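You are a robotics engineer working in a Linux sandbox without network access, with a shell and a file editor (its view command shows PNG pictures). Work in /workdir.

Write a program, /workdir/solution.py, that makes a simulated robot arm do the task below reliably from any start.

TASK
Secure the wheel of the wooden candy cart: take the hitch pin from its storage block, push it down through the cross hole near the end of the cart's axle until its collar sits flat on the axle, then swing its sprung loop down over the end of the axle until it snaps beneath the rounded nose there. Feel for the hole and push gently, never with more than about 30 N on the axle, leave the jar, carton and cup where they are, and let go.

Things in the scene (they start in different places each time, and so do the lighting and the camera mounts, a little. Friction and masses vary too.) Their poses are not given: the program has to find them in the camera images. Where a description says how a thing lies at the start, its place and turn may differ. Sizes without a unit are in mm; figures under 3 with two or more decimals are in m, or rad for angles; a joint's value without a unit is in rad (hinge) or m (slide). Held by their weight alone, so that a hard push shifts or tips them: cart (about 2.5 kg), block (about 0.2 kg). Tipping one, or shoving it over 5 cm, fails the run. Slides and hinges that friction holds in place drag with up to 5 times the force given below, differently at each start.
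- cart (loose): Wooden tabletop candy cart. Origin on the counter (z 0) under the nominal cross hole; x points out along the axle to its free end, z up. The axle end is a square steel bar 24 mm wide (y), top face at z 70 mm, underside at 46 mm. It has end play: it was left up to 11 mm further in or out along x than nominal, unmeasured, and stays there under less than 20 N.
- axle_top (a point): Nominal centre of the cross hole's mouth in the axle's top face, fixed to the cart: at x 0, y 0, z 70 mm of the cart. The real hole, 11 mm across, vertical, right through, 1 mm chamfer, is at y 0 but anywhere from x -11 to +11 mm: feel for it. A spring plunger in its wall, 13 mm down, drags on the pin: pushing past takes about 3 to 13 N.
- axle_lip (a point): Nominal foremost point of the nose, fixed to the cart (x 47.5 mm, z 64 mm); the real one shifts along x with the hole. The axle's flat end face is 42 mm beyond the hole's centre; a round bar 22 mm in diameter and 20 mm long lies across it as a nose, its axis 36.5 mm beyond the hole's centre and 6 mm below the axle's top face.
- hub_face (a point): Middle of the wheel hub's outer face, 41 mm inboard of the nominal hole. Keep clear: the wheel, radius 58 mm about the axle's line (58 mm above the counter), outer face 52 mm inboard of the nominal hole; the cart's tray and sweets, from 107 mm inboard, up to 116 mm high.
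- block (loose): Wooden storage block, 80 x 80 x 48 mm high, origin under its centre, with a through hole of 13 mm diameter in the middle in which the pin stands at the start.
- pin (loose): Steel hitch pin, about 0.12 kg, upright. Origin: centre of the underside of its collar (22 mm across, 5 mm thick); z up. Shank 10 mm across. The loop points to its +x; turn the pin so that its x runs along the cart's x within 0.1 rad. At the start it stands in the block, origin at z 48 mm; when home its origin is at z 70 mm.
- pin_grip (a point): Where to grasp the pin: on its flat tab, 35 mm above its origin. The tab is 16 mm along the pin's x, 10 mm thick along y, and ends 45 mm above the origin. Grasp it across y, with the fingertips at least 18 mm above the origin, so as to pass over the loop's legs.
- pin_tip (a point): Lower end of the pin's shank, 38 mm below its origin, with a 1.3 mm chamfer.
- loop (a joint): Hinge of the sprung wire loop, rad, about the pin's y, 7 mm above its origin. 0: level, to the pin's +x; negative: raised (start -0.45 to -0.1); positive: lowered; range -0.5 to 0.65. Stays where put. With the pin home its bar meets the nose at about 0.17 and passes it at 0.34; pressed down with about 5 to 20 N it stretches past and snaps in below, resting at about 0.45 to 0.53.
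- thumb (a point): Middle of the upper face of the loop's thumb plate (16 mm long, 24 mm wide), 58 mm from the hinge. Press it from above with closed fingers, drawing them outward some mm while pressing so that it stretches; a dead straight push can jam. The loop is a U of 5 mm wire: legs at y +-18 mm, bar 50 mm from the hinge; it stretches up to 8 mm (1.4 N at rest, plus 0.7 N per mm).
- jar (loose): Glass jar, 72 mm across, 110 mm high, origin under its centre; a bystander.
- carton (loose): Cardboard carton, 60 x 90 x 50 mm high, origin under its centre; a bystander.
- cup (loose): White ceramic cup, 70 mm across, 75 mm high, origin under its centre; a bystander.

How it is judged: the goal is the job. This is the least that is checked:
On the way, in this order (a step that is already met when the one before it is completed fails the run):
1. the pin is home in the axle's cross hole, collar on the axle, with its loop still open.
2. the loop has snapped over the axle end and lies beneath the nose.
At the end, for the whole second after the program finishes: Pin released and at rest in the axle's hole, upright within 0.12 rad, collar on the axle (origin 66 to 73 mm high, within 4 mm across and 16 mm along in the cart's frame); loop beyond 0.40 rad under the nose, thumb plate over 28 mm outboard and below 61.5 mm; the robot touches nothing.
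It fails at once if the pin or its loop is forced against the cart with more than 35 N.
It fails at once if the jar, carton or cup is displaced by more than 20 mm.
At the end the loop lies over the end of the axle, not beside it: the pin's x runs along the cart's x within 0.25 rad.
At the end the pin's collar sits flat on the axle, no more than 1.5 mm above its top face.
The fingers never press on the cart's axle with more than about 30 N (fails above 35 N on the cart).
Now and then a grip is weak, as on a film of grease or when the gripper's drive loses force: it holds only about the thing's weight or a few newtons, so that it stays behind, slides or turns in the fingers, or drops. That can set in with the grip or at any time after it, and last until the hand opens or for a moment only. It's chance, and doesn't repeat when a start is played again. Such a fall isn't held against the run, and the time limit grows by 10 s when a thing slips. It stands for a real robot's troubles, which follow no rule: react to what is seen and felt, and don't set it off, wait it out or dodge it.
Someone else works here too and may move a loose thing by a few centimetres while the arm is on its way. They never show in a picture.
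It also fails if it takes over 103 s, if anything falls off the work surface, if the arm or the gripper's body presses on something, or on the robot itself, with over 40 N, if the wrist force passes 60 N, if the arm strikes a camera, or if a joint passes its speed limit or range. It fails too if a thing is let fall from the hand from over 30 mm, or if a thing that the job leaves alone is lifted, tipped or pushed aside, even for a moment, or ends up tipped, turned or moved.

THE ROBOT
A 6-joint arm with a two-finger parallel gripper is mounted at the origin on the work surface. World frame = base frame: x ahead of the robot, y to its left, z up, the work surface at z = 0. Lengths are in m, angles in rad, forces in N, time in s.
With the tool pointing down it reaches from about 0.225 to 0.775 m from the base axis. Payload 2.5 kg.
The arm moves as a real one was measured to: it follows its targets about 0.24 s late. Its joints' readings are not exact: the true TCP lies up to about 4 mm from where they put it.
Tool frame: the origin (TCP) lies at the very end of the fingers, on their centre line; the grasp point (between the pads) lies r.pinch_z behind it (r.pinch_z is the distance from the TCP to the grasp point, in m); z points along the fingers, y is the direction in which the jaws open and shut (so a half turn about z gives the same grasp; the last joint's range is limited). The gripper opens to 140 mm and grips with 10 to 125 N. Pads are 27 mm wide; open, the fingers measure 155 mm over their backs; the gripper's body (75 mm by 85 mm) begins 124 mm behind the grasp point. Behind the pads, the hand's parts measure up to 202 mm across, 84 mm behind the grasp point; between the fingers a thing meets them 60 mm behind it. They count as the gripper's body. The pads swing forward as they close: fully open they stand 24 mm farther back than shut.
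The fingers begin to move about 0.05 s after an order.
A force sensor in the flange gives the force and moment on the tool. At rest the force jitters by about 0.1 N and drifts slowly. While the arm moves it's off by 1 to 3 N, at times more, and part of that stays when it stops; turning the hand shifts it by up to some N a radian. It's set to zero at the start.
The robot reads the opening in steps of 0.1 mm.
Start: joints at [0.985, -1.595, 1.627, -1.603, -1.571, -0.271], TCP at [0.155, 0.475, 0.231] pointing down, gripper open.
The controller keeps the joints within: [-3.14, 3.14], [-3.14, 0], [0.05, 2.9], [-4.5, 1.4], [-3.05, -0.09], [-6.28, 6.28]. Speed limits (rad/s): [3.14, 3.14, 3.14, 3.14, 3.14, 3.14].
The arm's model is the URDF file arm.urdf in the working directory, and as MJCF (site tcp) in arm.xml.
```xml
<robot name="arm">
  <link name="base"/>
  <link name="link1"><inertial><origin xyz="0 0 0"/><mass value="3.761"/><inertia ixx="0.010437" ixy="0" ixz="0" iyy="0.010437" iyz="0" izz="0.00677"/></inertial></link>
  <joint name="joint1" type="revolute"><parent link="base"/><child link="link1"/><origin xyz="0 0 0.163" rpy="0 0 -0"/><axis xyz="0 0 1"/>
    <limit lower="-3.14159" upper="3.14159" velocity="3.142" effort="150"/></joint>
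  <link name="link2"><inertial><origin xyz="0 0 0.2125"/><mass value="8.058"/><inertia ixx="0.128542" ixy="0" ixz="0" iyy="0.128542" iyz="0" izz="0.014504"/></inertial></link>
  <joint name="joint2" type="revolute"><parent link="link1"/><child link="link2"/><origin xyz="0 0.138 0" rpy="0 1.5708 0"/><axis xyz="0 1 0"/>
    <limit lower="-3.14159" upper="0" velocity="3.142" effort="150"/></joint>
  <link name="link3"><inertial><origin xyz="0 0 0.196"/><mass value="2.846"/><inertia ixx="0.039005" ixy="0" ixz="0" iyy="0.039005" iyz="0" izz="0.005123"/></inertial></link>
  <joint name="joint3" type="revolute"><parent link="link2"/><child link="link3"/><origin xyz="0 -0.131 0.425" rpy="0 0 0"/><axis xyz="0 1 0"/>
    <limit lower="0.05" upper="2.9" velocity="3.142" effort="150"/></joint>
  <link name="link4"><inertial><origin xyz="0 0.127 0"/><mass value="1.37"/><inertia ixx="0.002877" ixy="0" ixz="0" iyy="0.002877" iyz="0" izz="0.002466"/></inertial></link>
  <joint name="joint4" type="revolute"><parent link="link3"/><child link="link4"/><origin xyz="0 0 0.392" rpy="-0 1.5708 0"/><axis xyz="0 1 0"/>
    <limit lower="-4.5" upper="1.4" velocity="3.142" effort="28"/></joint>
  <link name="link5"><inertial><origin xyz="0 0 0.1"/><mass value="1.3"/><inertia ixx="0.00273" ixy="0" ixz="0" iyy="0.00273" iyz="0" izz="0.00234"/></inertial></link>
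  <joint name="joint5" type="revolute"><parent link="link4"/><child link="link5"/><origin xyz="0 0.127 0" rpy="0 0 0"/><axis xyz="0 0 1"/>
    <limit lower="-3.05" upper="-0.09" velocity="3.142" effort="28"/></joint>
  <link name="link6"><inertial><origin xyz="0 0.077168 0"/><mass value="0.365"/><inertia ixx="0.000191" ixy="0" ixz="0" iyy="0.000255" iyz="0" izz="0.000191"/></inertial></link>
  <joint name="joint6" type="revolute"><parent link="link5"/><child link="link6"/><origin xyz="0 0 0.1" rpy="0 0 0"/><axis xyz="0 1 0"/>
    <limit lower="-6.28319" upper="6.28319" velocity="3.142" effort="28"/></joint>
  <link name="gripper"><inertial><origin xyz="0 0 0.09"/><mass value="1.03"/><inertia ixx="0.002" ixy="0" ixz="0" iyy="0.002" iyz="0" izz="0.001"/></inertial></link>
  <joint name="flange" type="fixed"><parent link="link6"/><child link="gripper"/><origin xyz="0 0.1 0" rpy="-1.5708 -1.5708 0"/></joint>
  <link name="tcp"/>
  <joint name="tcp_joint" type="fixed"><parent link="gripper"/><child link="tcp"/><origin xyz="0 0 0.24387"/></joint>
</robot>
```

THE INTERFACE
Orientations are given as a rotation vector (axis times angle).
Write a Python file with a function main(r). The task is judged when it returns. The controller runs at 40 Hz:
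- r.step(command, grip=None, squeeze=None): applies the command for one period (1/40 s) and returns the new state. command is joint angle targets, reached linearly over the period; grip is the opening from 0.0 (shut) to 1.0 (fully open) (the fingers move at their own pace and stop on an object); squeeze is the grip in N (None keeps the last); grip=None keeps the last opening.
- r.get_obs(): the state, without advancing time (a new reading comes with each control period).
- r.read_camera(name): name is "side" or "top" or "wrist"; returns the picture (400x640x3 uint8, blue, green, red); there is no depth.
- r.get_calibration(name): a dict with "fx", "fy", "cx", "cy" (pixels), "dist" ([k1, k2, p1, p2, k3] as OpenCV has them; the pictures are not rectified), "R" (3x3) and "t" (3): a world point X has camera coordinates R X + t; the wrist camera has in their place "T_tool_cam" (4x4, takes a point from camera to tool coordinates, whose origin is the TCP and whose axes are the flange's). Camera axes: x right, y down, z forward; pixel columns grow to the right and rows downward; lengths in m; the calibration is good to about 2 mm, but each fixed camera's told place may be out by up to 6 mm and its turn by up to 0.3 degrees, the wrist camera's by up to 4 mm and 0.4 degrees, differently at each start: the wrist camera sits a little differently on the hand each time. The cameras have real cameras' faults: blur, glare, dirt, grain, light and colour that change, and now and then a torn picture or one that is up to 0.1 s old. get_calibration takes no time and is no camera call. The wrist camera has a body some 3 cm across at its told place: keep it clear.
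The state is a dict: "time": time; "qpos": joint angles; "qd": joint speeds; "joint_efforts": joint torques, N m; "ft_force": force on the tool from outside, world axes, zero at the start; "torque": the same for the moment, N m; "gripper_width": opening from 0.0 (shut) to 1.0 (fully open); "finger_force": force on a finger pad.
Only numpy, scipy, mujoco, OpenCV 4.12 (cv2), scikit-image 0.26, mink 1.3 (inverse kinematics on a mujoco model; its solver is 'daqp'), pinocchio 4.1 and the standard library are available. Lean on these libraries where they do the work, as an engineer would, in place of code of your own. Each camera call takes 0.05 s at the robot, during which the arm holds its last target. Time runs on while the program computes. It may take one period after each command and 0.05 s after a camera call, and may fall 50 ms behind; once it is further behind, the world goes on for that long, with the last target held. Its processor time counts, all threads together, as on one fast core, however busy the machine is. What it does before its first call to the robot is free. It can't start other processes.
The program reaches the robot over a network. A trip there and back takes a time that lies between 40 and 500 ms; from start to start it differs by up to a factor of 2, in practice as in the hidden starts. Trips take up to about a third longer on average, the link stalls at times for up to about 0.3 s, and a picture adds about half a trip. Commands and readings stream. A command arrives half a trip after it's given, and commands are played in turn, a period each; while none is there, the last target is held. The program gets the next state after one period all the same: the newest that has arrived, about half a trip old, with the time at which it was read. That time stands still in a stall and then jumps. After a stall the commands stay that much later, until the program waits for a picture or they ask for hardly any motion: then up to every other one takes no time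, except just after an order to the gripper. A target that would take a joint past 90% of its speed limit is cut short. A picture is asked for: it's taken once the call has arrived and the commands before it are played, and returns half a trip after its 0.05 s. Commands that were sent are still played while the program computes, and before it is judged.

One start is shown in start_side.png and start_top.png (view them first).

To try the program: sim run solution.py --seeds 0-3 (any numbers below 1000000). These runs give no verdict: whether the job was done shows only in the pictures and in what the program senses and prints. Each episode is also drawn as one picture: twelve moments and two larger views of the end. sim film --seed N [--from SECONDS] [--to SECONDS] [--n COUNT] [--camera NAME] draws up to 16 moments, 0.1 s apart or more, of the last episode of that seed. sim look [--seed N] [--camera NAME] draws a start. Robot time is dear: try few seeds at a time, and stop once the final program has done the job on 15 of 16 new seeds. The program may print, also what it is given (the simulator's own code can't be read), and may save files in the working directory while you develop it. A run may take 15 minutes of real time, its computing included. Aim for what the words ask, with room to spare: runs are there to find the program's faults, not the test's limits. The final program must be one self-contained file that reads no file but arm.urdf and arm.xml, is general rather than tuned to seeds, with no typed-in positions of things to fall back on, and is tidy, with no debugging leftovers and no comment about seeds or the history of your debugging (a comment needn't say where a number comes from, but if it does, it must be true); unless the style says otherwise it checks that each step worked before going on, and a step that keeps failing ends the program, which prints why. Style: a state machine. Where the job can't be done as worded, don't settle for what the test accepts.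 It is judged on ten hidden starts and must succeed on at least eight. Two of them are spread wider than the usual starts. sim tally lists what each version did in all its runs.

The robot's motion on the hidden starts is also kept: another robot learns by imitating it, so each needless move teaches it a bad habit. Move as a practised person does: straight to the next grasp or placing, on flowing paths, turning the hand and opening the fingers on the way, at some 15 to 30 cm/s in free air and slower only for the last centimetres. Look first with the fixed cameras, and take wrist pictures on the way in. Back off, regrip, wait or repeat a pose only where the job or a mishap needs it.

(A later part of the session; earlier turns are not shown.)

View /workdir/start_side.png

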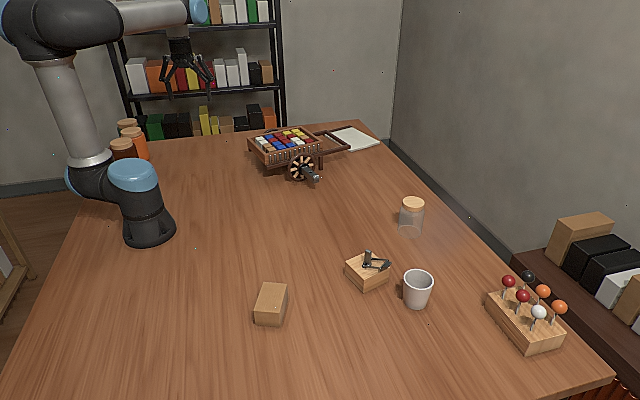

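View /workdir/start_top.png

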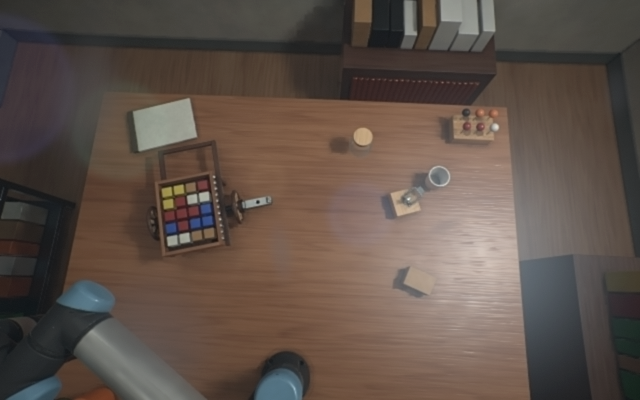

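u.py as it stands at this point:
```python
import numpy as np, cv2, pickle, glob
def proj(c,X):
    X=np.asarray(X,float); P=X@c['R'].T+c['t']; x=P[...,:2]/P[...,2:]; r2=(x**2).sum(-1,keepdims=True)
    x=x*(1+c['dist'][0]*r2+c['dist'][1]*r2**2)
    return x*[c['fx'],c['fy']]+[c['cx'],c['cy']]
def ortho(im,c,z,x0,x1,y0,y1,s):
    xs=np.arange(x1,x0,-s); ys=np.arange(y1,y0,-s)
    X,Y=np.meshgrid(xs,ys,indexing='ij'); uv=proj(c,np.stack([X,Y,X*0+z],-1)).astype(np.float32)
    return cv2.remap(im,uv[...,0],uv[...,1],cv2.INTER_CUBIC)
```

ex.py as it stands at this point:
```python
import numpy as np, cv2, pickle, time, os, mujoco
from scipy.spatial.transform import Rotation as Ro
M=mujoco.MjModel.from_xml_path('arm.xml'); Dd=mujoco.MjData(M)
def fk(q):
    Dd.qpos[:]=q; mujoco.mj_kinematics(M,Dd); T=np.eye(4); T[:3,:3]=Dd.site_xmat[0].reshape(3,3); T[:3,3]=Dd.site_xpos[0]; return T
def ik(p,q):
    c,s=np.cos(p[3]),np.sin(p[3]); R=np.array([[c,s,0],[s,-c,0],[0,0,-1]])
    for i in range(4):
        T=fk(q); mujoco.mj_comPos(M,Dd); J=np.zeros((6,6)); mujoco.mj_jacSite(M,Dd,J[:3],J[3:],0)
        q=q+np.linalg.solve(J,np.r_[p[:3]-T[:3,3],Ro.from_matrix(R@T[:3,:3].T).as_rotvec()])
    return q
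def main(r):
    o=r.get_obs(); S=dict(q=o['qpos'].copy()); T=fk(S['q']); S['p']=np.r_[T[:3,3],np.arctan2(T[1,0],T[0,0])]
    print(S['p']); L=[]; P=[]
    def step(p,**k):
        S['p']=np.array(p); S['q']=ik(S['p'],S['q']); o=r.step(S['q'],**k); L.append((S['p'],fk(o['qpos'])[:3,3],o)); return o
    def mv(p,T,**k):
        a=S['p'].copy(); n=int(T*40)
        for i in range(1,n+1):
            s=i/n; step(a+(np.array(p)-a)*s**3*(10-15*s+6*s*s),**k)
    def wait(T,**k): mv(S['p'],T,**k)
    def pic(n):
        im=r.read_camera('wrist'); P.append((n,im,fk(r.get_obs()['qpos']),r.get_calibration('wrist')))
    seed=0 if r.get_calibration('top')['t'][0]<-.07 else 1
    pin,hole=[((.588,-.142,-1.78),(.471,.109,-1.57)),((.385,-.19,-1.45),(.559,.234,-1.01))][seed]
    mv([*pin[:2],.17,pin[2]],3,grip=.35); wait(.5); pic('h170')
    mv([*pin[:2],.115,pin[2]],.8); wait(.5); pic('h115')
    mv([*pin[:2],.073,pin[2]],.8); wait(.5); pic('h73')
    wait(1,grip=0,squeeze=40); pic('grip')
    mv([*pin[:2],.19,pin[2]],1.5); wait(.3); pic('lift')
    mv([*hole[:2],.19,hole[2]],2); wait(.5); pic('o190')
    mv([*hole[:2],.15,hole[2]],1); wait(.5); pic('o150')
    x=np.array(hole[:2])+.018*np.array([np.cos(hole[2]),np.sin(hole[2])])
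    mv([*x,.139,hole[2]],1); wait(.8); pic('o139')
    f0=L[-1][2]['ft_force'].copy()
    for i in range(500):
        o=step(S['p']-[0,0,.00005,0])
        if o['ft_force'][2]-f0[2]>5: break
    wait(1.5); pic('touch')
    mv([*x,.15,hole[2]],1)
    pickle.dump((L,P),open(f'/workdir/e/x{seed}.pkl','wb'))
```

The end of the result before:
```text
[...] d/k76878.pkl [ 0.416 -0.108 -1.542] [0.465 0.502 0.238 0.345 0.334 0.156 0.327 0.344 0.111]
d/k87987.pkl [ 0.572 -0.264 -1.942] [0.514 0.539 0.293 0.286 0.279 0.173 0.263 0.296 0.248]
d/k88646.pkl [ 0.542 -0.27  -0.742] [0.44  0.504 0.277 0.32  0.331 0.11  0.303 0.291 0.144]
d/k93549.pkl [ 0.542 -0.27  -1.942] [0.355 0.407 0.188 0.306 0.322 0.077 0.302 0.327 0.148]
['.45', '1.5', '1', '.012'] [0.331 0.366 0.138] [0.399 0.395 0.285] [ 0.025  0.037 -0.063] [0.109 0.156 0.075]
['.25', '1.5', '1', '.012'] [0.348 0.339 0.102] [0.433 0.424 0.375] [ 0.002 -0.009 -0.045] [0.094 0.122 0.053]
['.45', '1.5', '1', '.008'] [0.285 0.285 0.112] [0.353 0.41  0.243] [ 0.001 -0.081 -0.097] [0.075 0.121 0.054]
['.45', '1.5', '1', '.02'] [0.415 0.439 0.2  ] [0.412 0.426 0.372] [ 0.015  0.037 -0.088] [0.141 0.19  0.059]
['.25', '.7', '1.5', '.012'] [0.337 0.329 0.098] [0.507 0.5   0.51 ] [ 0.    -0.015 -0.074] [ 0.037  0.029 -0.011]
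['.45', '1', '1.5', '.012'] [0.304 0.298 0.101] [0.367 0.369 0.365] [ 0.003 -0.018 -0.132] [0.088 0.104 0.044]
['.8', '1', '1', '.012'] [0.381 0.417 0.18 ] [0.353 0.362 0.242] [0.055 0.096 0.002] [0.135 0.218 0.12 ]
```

```bash
cd /workdir; python - <<'E'
s=open('ex.py').read()
a=s.index("    mv([*pin[:2],.17,pin[2]],3")
s=s[:a]+'''    mv([*pin[:2],.2,pin[2]],2.5,grip=.35)
    for z,ds in ((.2,(0,1.5,-1.5)),(.115,(-1.5,1.5,0))):
        for d in ds:
            mv([*pin[:2],z,pin[2]+d],max(.7,abs(S['p'][3]-pin[2]-d)*.75)); wait(.7); pic('c')
    mv([pin[0]-.06,pin[1]+.16,.2,pin[2]],1);wait(.5);pic('f')
    wait(.8,grip=0);pic('shut')
    pickle.dump((L,P),open(f'/workdir/e/c{seed}.pkl','wb'))
'''
open('ex2.py','w').write(s)
E
sim run ex2.py --seeds 1;  python -c "
from u import *
L,P=pickle.load(open('e/c1.pkl','rb'))
g=lambda i:(255*(i/255.)**.55).astype(np.uint8)
I=[g(p[1]) for p in P]
cv2.imwrite('m0.png',np.vstack([np.hstack(I[i:i+4]) for i in range(0,8,4)]))
im=cv2.resize(I[6][180:400,60:640],None,fx=3,fy=3,interpolation=cv2.INTER_CUBIC)
for u in range(60,640,20): cv2.line(im,((u-60)*3+1,0),((u-60)*3+1,8),(0,255,0)); cv2.putText(im,str(u),((u-60)*3-10,22),0,.4,(0,255,0))
for v in range(180,400,20): cv2.putText(im,'-'+str(v),(0,(v-180)*3+5),0,.4,(0,255,0))
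cv2.imwrite('m1.png',im)
"
```

View /workdir/m0.png

View /workdir/m1.png

```text
seed 1: ran (20.12 s)
  peaks (forces smoothed over 0.04 s; joint_speed as a share of its limit): {'wrist_N': 1.17, 'joint_speed': 0.77}
  printed:
    [0.15481186 0.47543745 0.23119272 1.25599567]
seed 1 drawn, picture: /workdir/pics/film_27_1.png
1 run
```

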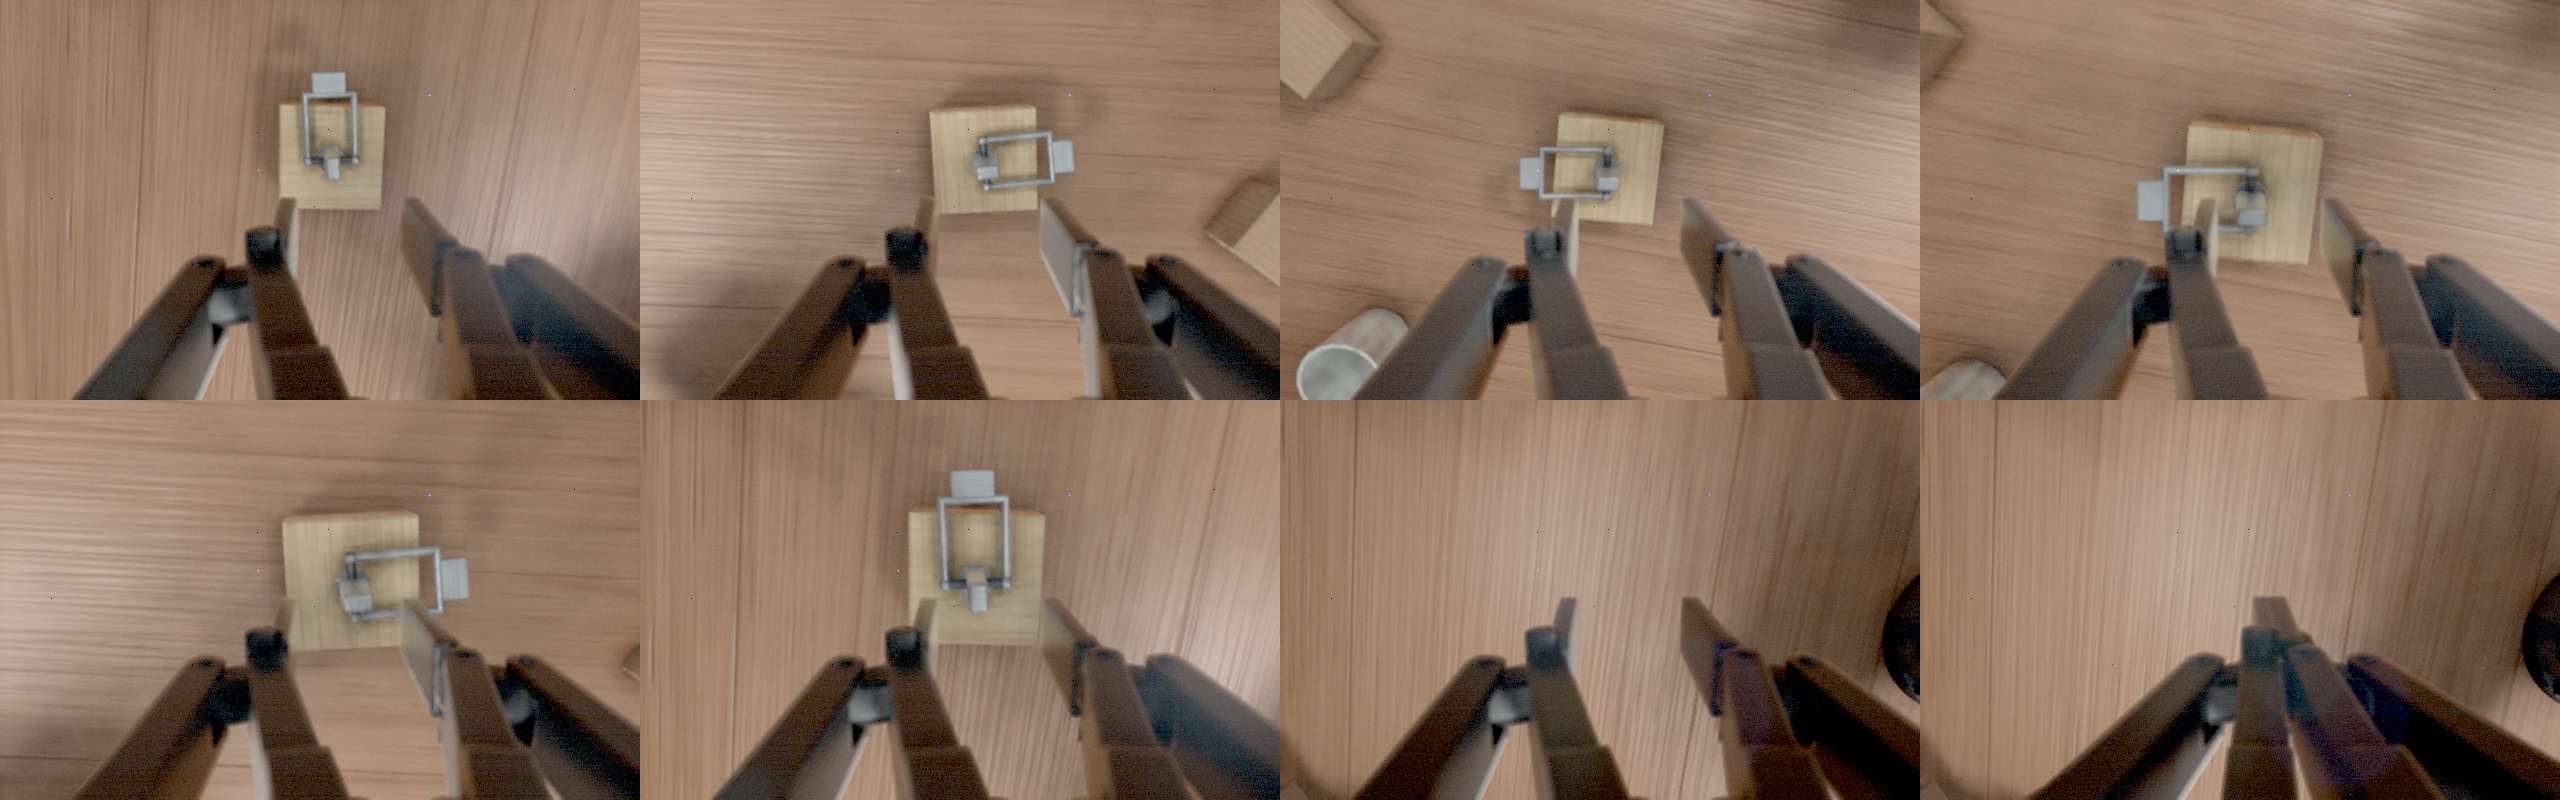

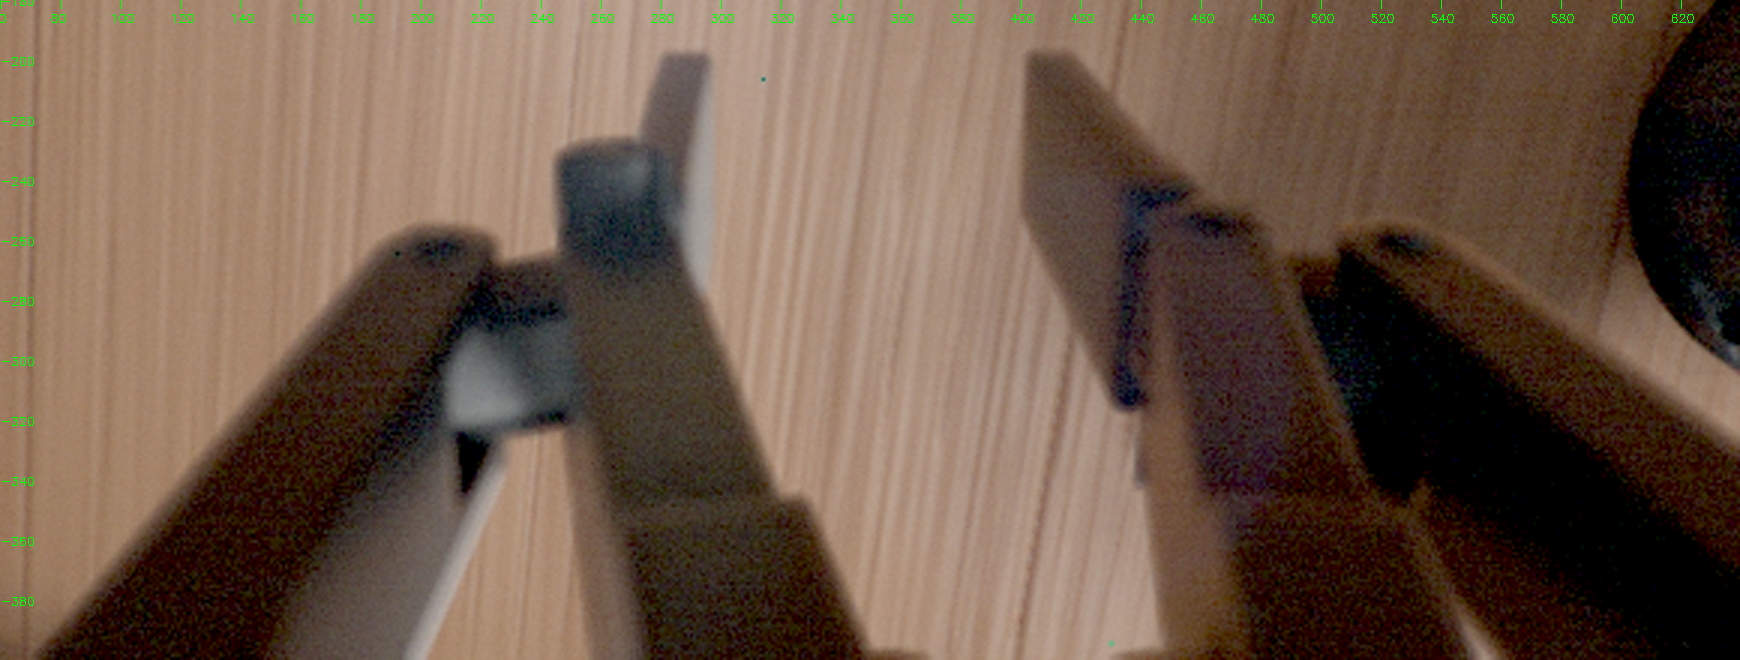

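```bash
cd /workdir; cat > t3.py <<'E'
from u import *
from scipy.spatial.transform import Rotation as Ro
from scipy.optimize import least_squares
np.set_printoptions(precision=3,suppress=True,linewidth=200)
def pieces(segs,step=.005):
    out=[]
    for a,b in segs:
        a,b=np.array(a)/1e3,np.array(b)/1e3; n=max(1,round(np.linalg.norm(b-a)/step)); P=np.linspace(a,b,n+1); out+=list(zip(P[:-1],P[1:]))
    return np.array(out)
def LOOP(e=66,h=1.5): return pieces([((5,-20.5,0),(50,-20.5,0)),((46,-15.5,0),(6,-15.5,0)),((6,15.5,0),(46,15.5,0)),((50,20.5,0),(5,20.5,0)),
 ((47.5,14,0),(47.5,-14,0)),((52.5,-19,0),(52.5,-13,0)),((52.5,13,0),(52.5,19,0)),((54,-12,h),(65,-12,h)),((e,-11,h),(e,11,h)),((65,12,h),(54,12,h))])
REST=pieces([((-2.5,20,7),(-2.5,12,7)),((-2.5,-12,7),(-2.5,-20,7)),((-8,4,45),(-8,-4,45)),((-7,-5,45),(7,-5,45)),((7,5,45),(-7,5,45))],.004)
def pose(p,rv): T=np.eye(4); T[:3,:3]=Ro.from_rotvec(rv).as_matrix(); T[:3,3]=p; return T
def ap(T,P): return P@T[:3,:3].T+T[:3,3]
def pin(x,loop=LOOP()): return ap(pose([x[0],x[1],x[2]],[0,0,x[3]]),np.concatenate([ap(pose([0,0,.007],[0,x[4],0]),loop),REST]))
def pr(c,T,P): Q=ap(np.linalg.inv(T),P); return Q[...,:2]/Q[...,2:]*c['fx']+[c['cx'],c['cy']]
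def search(M,S,R):
    t=S[:,1]-S[:,0]; n=np.stack([-t[:,1],t[:,0]],1)/np.linalg.norm(t,axis=1)[:,None]
    d=np.arange(-R-.5,R+.6,.5)
    G=(S[:,None,None,0]+t[:,None,None]*np.linspace(.1,.9,5)[None,:,None,None]+n[:,None,None]*d[None,None,:,None]).astype(np.float32).reshape(-1,len(d),2)
    p=cv2.remap(M,G[...,0],G[...,1],cv2.INTER_CUBIC).reshape(len(S),5,-1).mean(1); g=p[:,:-2]-p[:,2:]
    k=g.argmax(1).clip(1,g.shape[1]-2); i=np.arange(len(S)); a,b,c=g[i,k-1],g[i,k],g[i,k+1]
    off=d[k+1]+.5*np.clip(.5*(a-c)/np.minimum(a-2*b+c,-1e-6),-.5,.5)
    return S.mean(1)+n*off[:,None],n,b
def metal(im,k=.8):
    l=np.log(cv2.GaussianBlur(im.astype(np.float32),(0,0),.9)+10); return l[...,0]-k*l[...,2]
if __name__=='__main__':
    P=pickle.load(open('e/c1.pkl','rb'))[1][:6]
    x=np.r_[.3815,-.188,.048,-1.41,-.33, 0,0,0,0,0,0, 0, 66,1.5]
    def model(x,p): return pr(p[3],p[2]@pose(x[5:8],[0,0,0])@p[3]['T_tool_cam']@pose([0,0,0],x[8:11]),pin(x,LOOP(x[12],x[13])))
    x[:2]=.385,-.19; x[5:7]=-.003,.003
    for R in (7,7,5,4,3,2,2,2):
        E=[search(metal(p[1]),model(x,p),R) for p in P]
        def res(x): return np.concatenate([(((model(x,p).mean(1)-q)*n).sum(1)+x[11])*np.clip(b/.05,0,1) for p,(q,n,b) in zip(P,E)]+[[(x[2]-.048)/.002,x[7]/.002,*(x[8:11]/.004),x[13]-1.5]])
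        s=least_squares(res,x,loss='cauchy',f_scale=.5,x_scale=[.001]*3+[.01]*2+[.001]*3+[.003]*3+[1]*3); x=s.x; print(x[:3]*1e3,x[3:5],x[5:11]*1e3,x[11:],np.median(abs(s.fun)))
    np.save('cal1.npy',x); O=[]
    for p in P:
        im=cv2.resize((255*(p[1]/255.)**.55).astype(np.uint8)[50:250,210:490],None,fx=2.4,fy=2.4,interpolation=cv2.INTER_CUBIC)
        for a,b in (model(x,p)-[210,50]+.5)*2.4-.5: cv2.line(im,tuple(a.round().astype(int)),tuple(b.round().astype(int)),(0,0,255))
        O.append(im)
    cv2.imwrite('m.png',np.vstack([np.hstack(O[:3]),np.hstack(O[3:])]))
E
python t3.py
```

View /workdir/m.png

```text
[ 384.702 -192.607   47.778] [-1.405 -0.179] [-2.437  5.706 -0.222  2.518  2.867  0.191] [-0.21  66.758  1.227] 0.5594811592482692
[ 384.49  -192.512   47.513] [-1.406 -0.148] [-2.392  6.434 -0.487  2.621  1.253  0.182] [-0.168 67.233  1.417] 0.3785592636697231
[ 384.499 -192.472   47.579] [-1.407 -0.139] [-2.287  6.476 -0.421  2.302  1.175  0.177] [-0.164 67.181  1.361] 0.3143398975032895
[ 384.471 -192.447   47.642] [-1.406 -0.132] [-2.252  6.429 -0.358  2.278  1.33   0.187] [-0.165 67.159  1.364] 0.28392561984725584
[ 384.439 -192.429   47.633] [-1.406 -0.13 ] [-2.361  6.442 -0.367  2.583  1.368  0.189] [-0.153 67.139  1.333] 0.2063575558969611
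[ 384.45  -192.393   47.688] [-1.407 -0.124] [-2.247  6.494 -0.312  2.277  1.236  0.181] [-0.163 67.143  1.269] 0.17302109309285946
[ 384.446 -192.392   47.715] [-1.407 -0.123] [-2.256  6.497 -0.285  2.291  1.233  0.181] [-0.157 67.124  1.274] 0.1679552058744981
[ 384.448 -192.397   47.705] [-1.406 -0.125] [-2.244  6.493 -0.295  2.25   1.236  0.181] [-0.157 67.13   1.273] 0.16531170484226565
```

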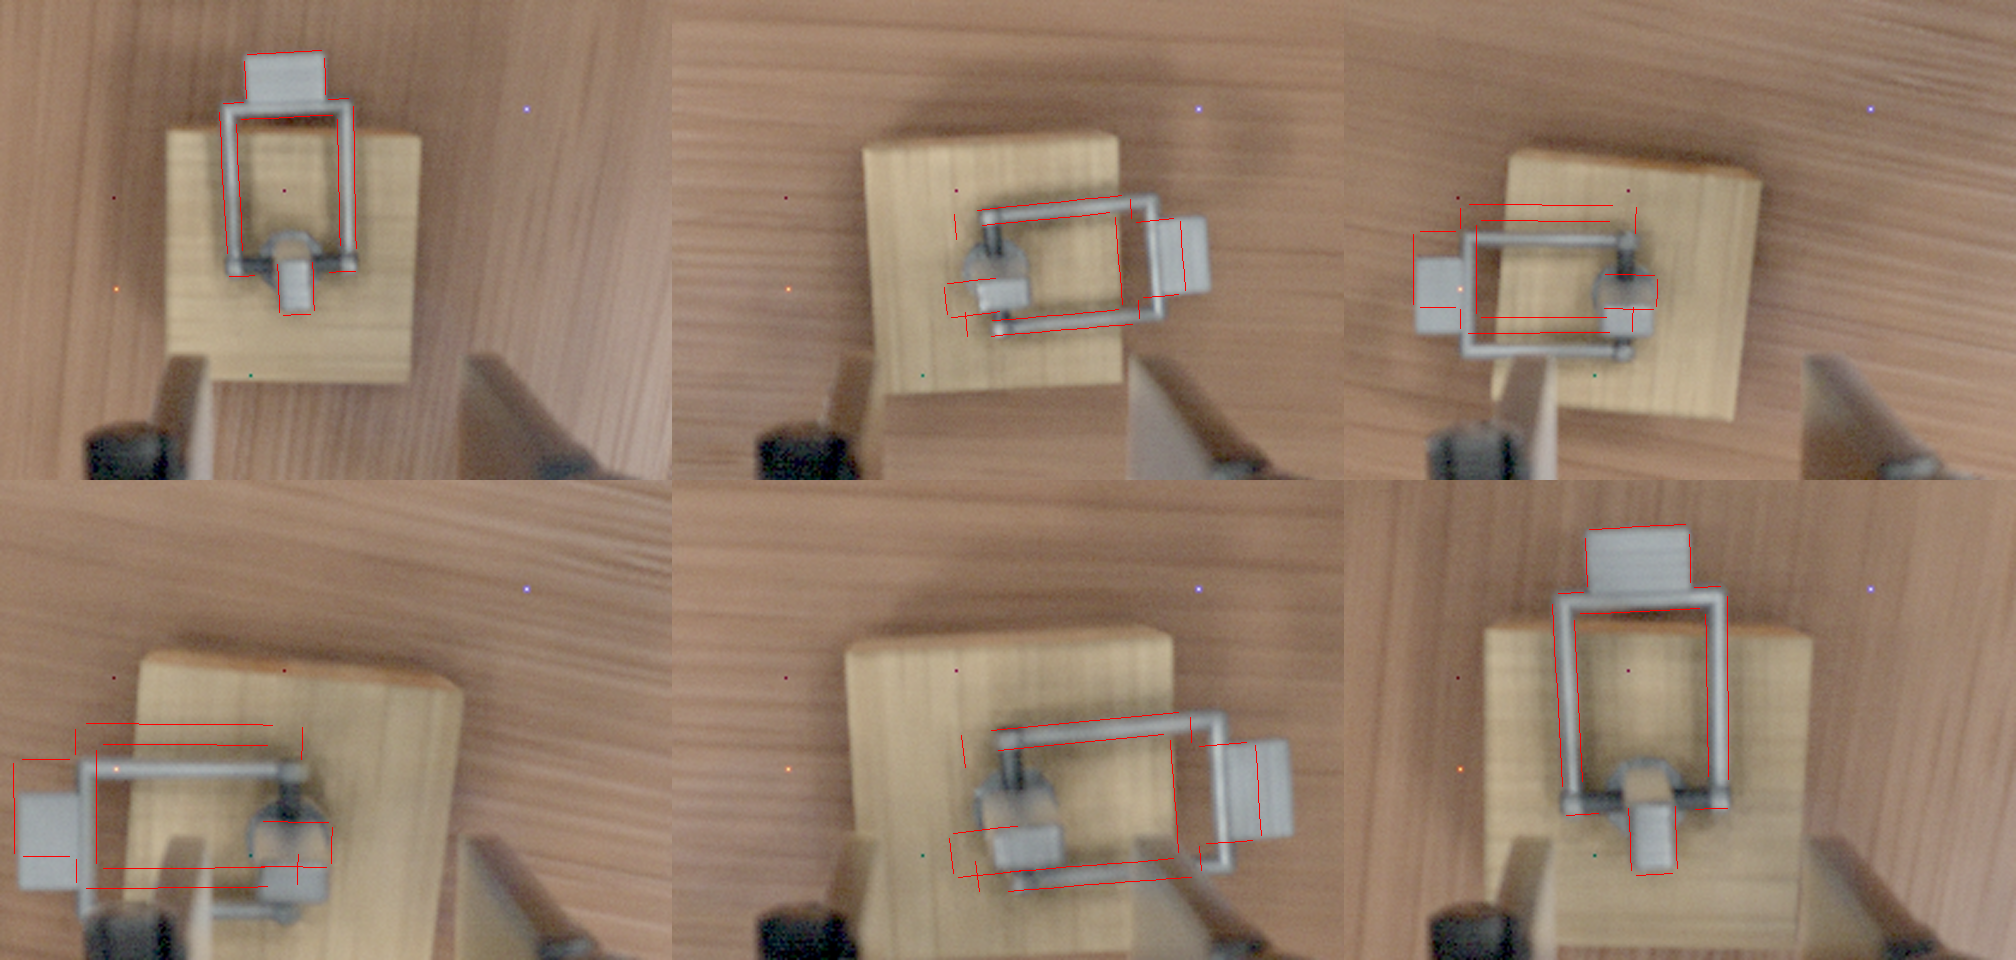

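```bash
cd /workdir; sed -i 's/x\[:2\]=.385,-.19; x\[5:7\]=-.003,.003/x[:2]=.3895,-.1935; x[4]=-.13; x[5:7]=0,.002/' t3.py; python t3.py
```

View /workdir/m.png

```text
[ 389.66  -196.287   47.498] [-1.408 -0.13 ] [ 2.261  1.547 -0.502  1.466  2.384  0.202] [-0.168 66.934  1.36 ] 0.3442238248082671
[ 389.682 -196.293   47.571] [-1.409 -0.129] [ 2.494  1.519 -0.428  0.67   2.444  0.201] [-0.133 66.893  1.257] 0.34788121816159445
[ 389.689 -196.301   47.519] [-1.409 -0.13 ] [ 2.421  1.568 -0.481  0.905  2.306  0.203] [-0.136 66.898  1.262] 0.3508692672054289
[ 389.676 -196.308   47.503] [-1.408 -0.131] [ 2.41   1.521 -0.497  0.953  2.42   0.201] [-0.14  66.905  1.284] 0.34613851347509295
[ 389.671 -196.314   47.474] [-1.408 -0.132] [ 2.386  1.505 -0.526  1.038  2.467  0.2  ] [-0.143 66.91   1.259] 0.34321069346974464
[ 389.677 -196.316   47.459] [-1.409 -0.131] [ 2.364  1.574 -0.541  1.124  2.259  0.203] [-0.143 66.91   1.278] 0.3323335068216997
[ 389.677 -196.306   47.479] [-1.409 -0.131] [ 2.369  1.57  -0.521  1.089  2.28   0.203] [-0.147 66.913  1.267] 0.33804481044910745
[ 389.682 -196.314   47.46 ] [-1.409 -0.131] [ 2.398  1.551 -0.539  1.033  2.325  0.203] [-0.148 66.918  1.273] 0.3380414262669893
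```

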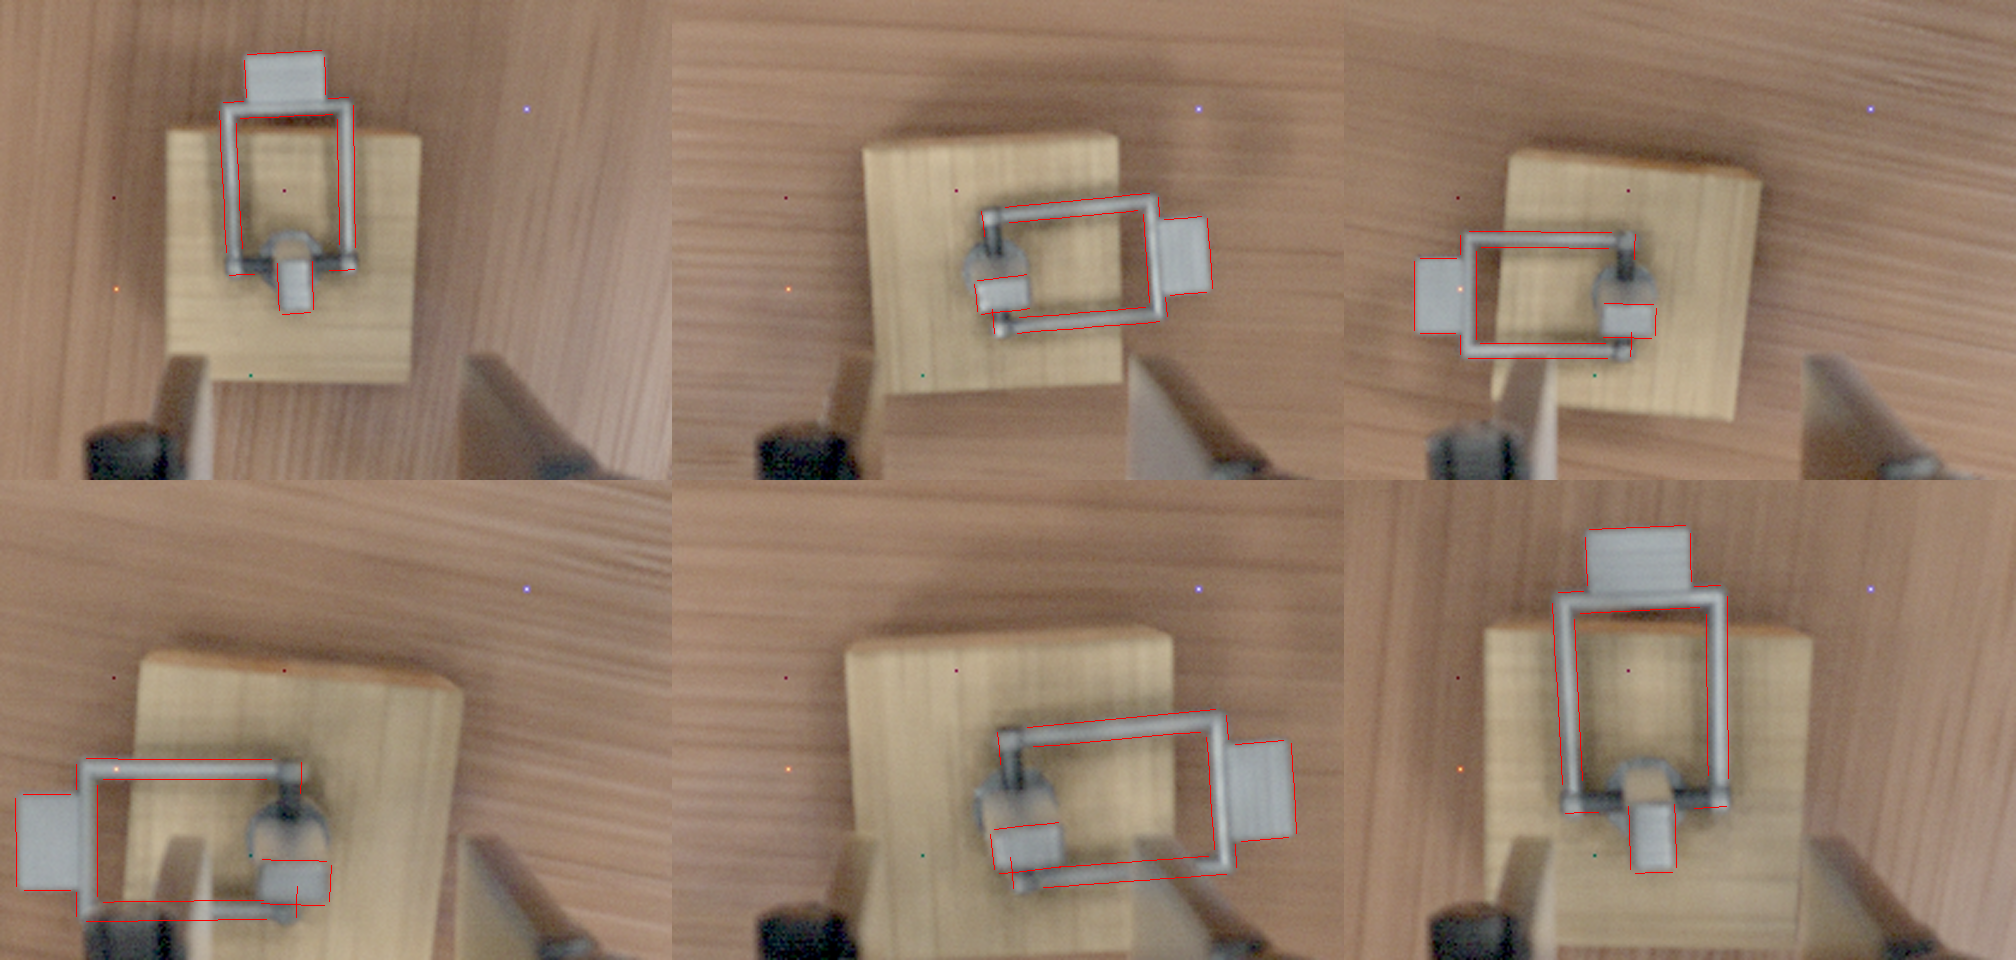

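```bash
cd /workdir; cat > t4.py <<'E'
from t3 import *
x=np.load('cal1.npy'); p=pickle.load(open('e/c1.pkl','rb'))[1][6]; c=p[3]
T=pose(x[5:8],[0,0,0])@c['T_tool_cam']@pose([0,0,0],x[8:11])
def bp(u,v,X):
    d=T[:3,:3]@[(u-c['cx'])/c['fx'],(v-c['cy'])/c['fx'],1]; return (T[:3,3]+d*(X/1e3-T[0,3])/d[0])*1e3
for n,u,v in [('Ltip out',281.5,197.3),('Ltip in',296,197.3),('Rtip in',402,197),('Rtip out',416,197),('Lpad out',273.5,224),('Rpad out',452,238),
 ('Lo1',186,264),('Lo2',80,392),('Ro1',545,262),('Ro2',636,328),('Ltop',205,254.5),('Rtop',524,254.5),('Lbar',236,267),('Rbar',498,265),('Lk1',296,278),('Lk2',318,342),('Lknob',262,226.5),('Lknob side',245,235),('Lknob side2',246,260)]:
    print(n,bp(u,v,13.5),bp(u,v,18.5))
for n,u,v in [('Rback',400.5,250),('Rback2',430,310),('Lback',297,250)]: print(n,bp(u,v,-13.5))
E
python t4.py
```

```text
Ltip out [ 13.5   -31.563  -2.286] [ 18.5   -30.091 -22.726]
Ltip in [ 13.5   -24.782  -2.324] [ 18.5   -23.932 -22.761]
Rtip in [13.5   24.839 -2.015] [ 18.5    21.131 -22.481]
Rtip out [13.5   31.389 -2.053] [ 18.5    27.08  -22.515]
Lpad out [ 13.5   -31.689 -45.133] [ 18.5   -30.205 -61.639]
Rpad out [ 13.5    31.833 -62.158] [ 18.5    27.483 -77.1  ]
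Lo1 [ 13.5   -54.44  -86.152] [ 18.5   -50.866 -98.89 ]
Lo2 [  13.5    -57.377 -147.231] [  18.5    -53.534 -154.36 ]
Ro1 [ 13.5    53.722 -84.97 ] [ 18.5    47.362 -97.817]
Ro2 [  13.5     55.611 -124.906] [  18.5     49.077 -134.085]
Ltop [ 13.5   -50.534 -78.093] [ 18.5   -47.319 -91.571]
Rtop [ 13.5    50.063 -78.522] [ 18.5    44.038 -91.961]
Lbar [ 13.5   -39.074 -88.596] [  18.5    -36.912 -101.109]
Rbar [ 13.5    38.645 -87.336] [ 18.5    33.669 -99.966]
Lk1 [ 13.5   -21.069 -96.782] [  18.5    -20.561 -108.544]
Lk2 [  13.5    -15.105 -130.57 ] [  18.5    -15.144 -139.229]
Lknob [ 13.5   -35.735 -48.334] [ 18.5   -33.879 -64.546]
Lknob side [ 13.5   -40.678 -58.492] [ 18.5   -38.369 -73.771]
Lknob side2 [ 13.5   -36.917 -82.928] [ 18.5   -34.953 -95.962]
Rback [-13.5    25.449   0.474]
Rback2 [-13.5    25.382 -62.191]
Lback [-13.5   -24.666   0.692]
```

```bash
cd /workdir; cat > t5.py <<'E'
from ex import *
np.set_printoptions(precision=4,suppress=True,linewidth=200)
for s,i0,i1 in((0,700,790),(1,700,785)):
    L,P=pickle.load(open(f'e/x{s}.pkl','rb'))
    A=L[575:585];B=L[i1-10:i1]
    m=lambda Q,k:np.mean([l[2][k] for l in Q],0)
    dq=(ik(B[0][0],m(B,'qpos'))-m(B,'qpos'))-(ik(A[0][0],m(A,'qpos'))-m(A,'qpos'))
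    fk(m(B,'qpos')); mujoco.mj_comPos(M,Dd); J=np.zeros((6,6)); mujoco.mj_jacSite(M,Dd,J[:3],J[3:],0)
    F=m(B,'ft_force')-m(A,'ft_force'); t=J[:3].T@F
    print(F,dq*1e3,t,m(B,'joint_efforts')-m(A,'joint_efforts'),-t/dq)
E
python t5.py
```

```text
[-2.1168 -0.825  11.8826] [0.1584 0.8792 0.6178 0.3342 0.156  0.1788] [-0.1964 -5.4153 -4.7339 -0.4961 -0.3502 -0.    ] [0.0229 5.1401 4.5767 0.2463 0.1849 0.032 ] [1240.136  6159.0464 7662.4972 1484.7371 2244.8682    0.0041]
[-1.8824 -0.9036 10.0235] [0.0384 0.9104 0.5821 0.1791 0.0852 0.0672] [-0.1021 -5.8987 -3.9394 -0.3215 -0.2138  0.    ] [-0.2152  5.6316  3.7397  0.1245  0.1007 -0.0149] [2659.7097 6479.3266 6767.5462 1795.1784 2509.6131   -0.0031]
```

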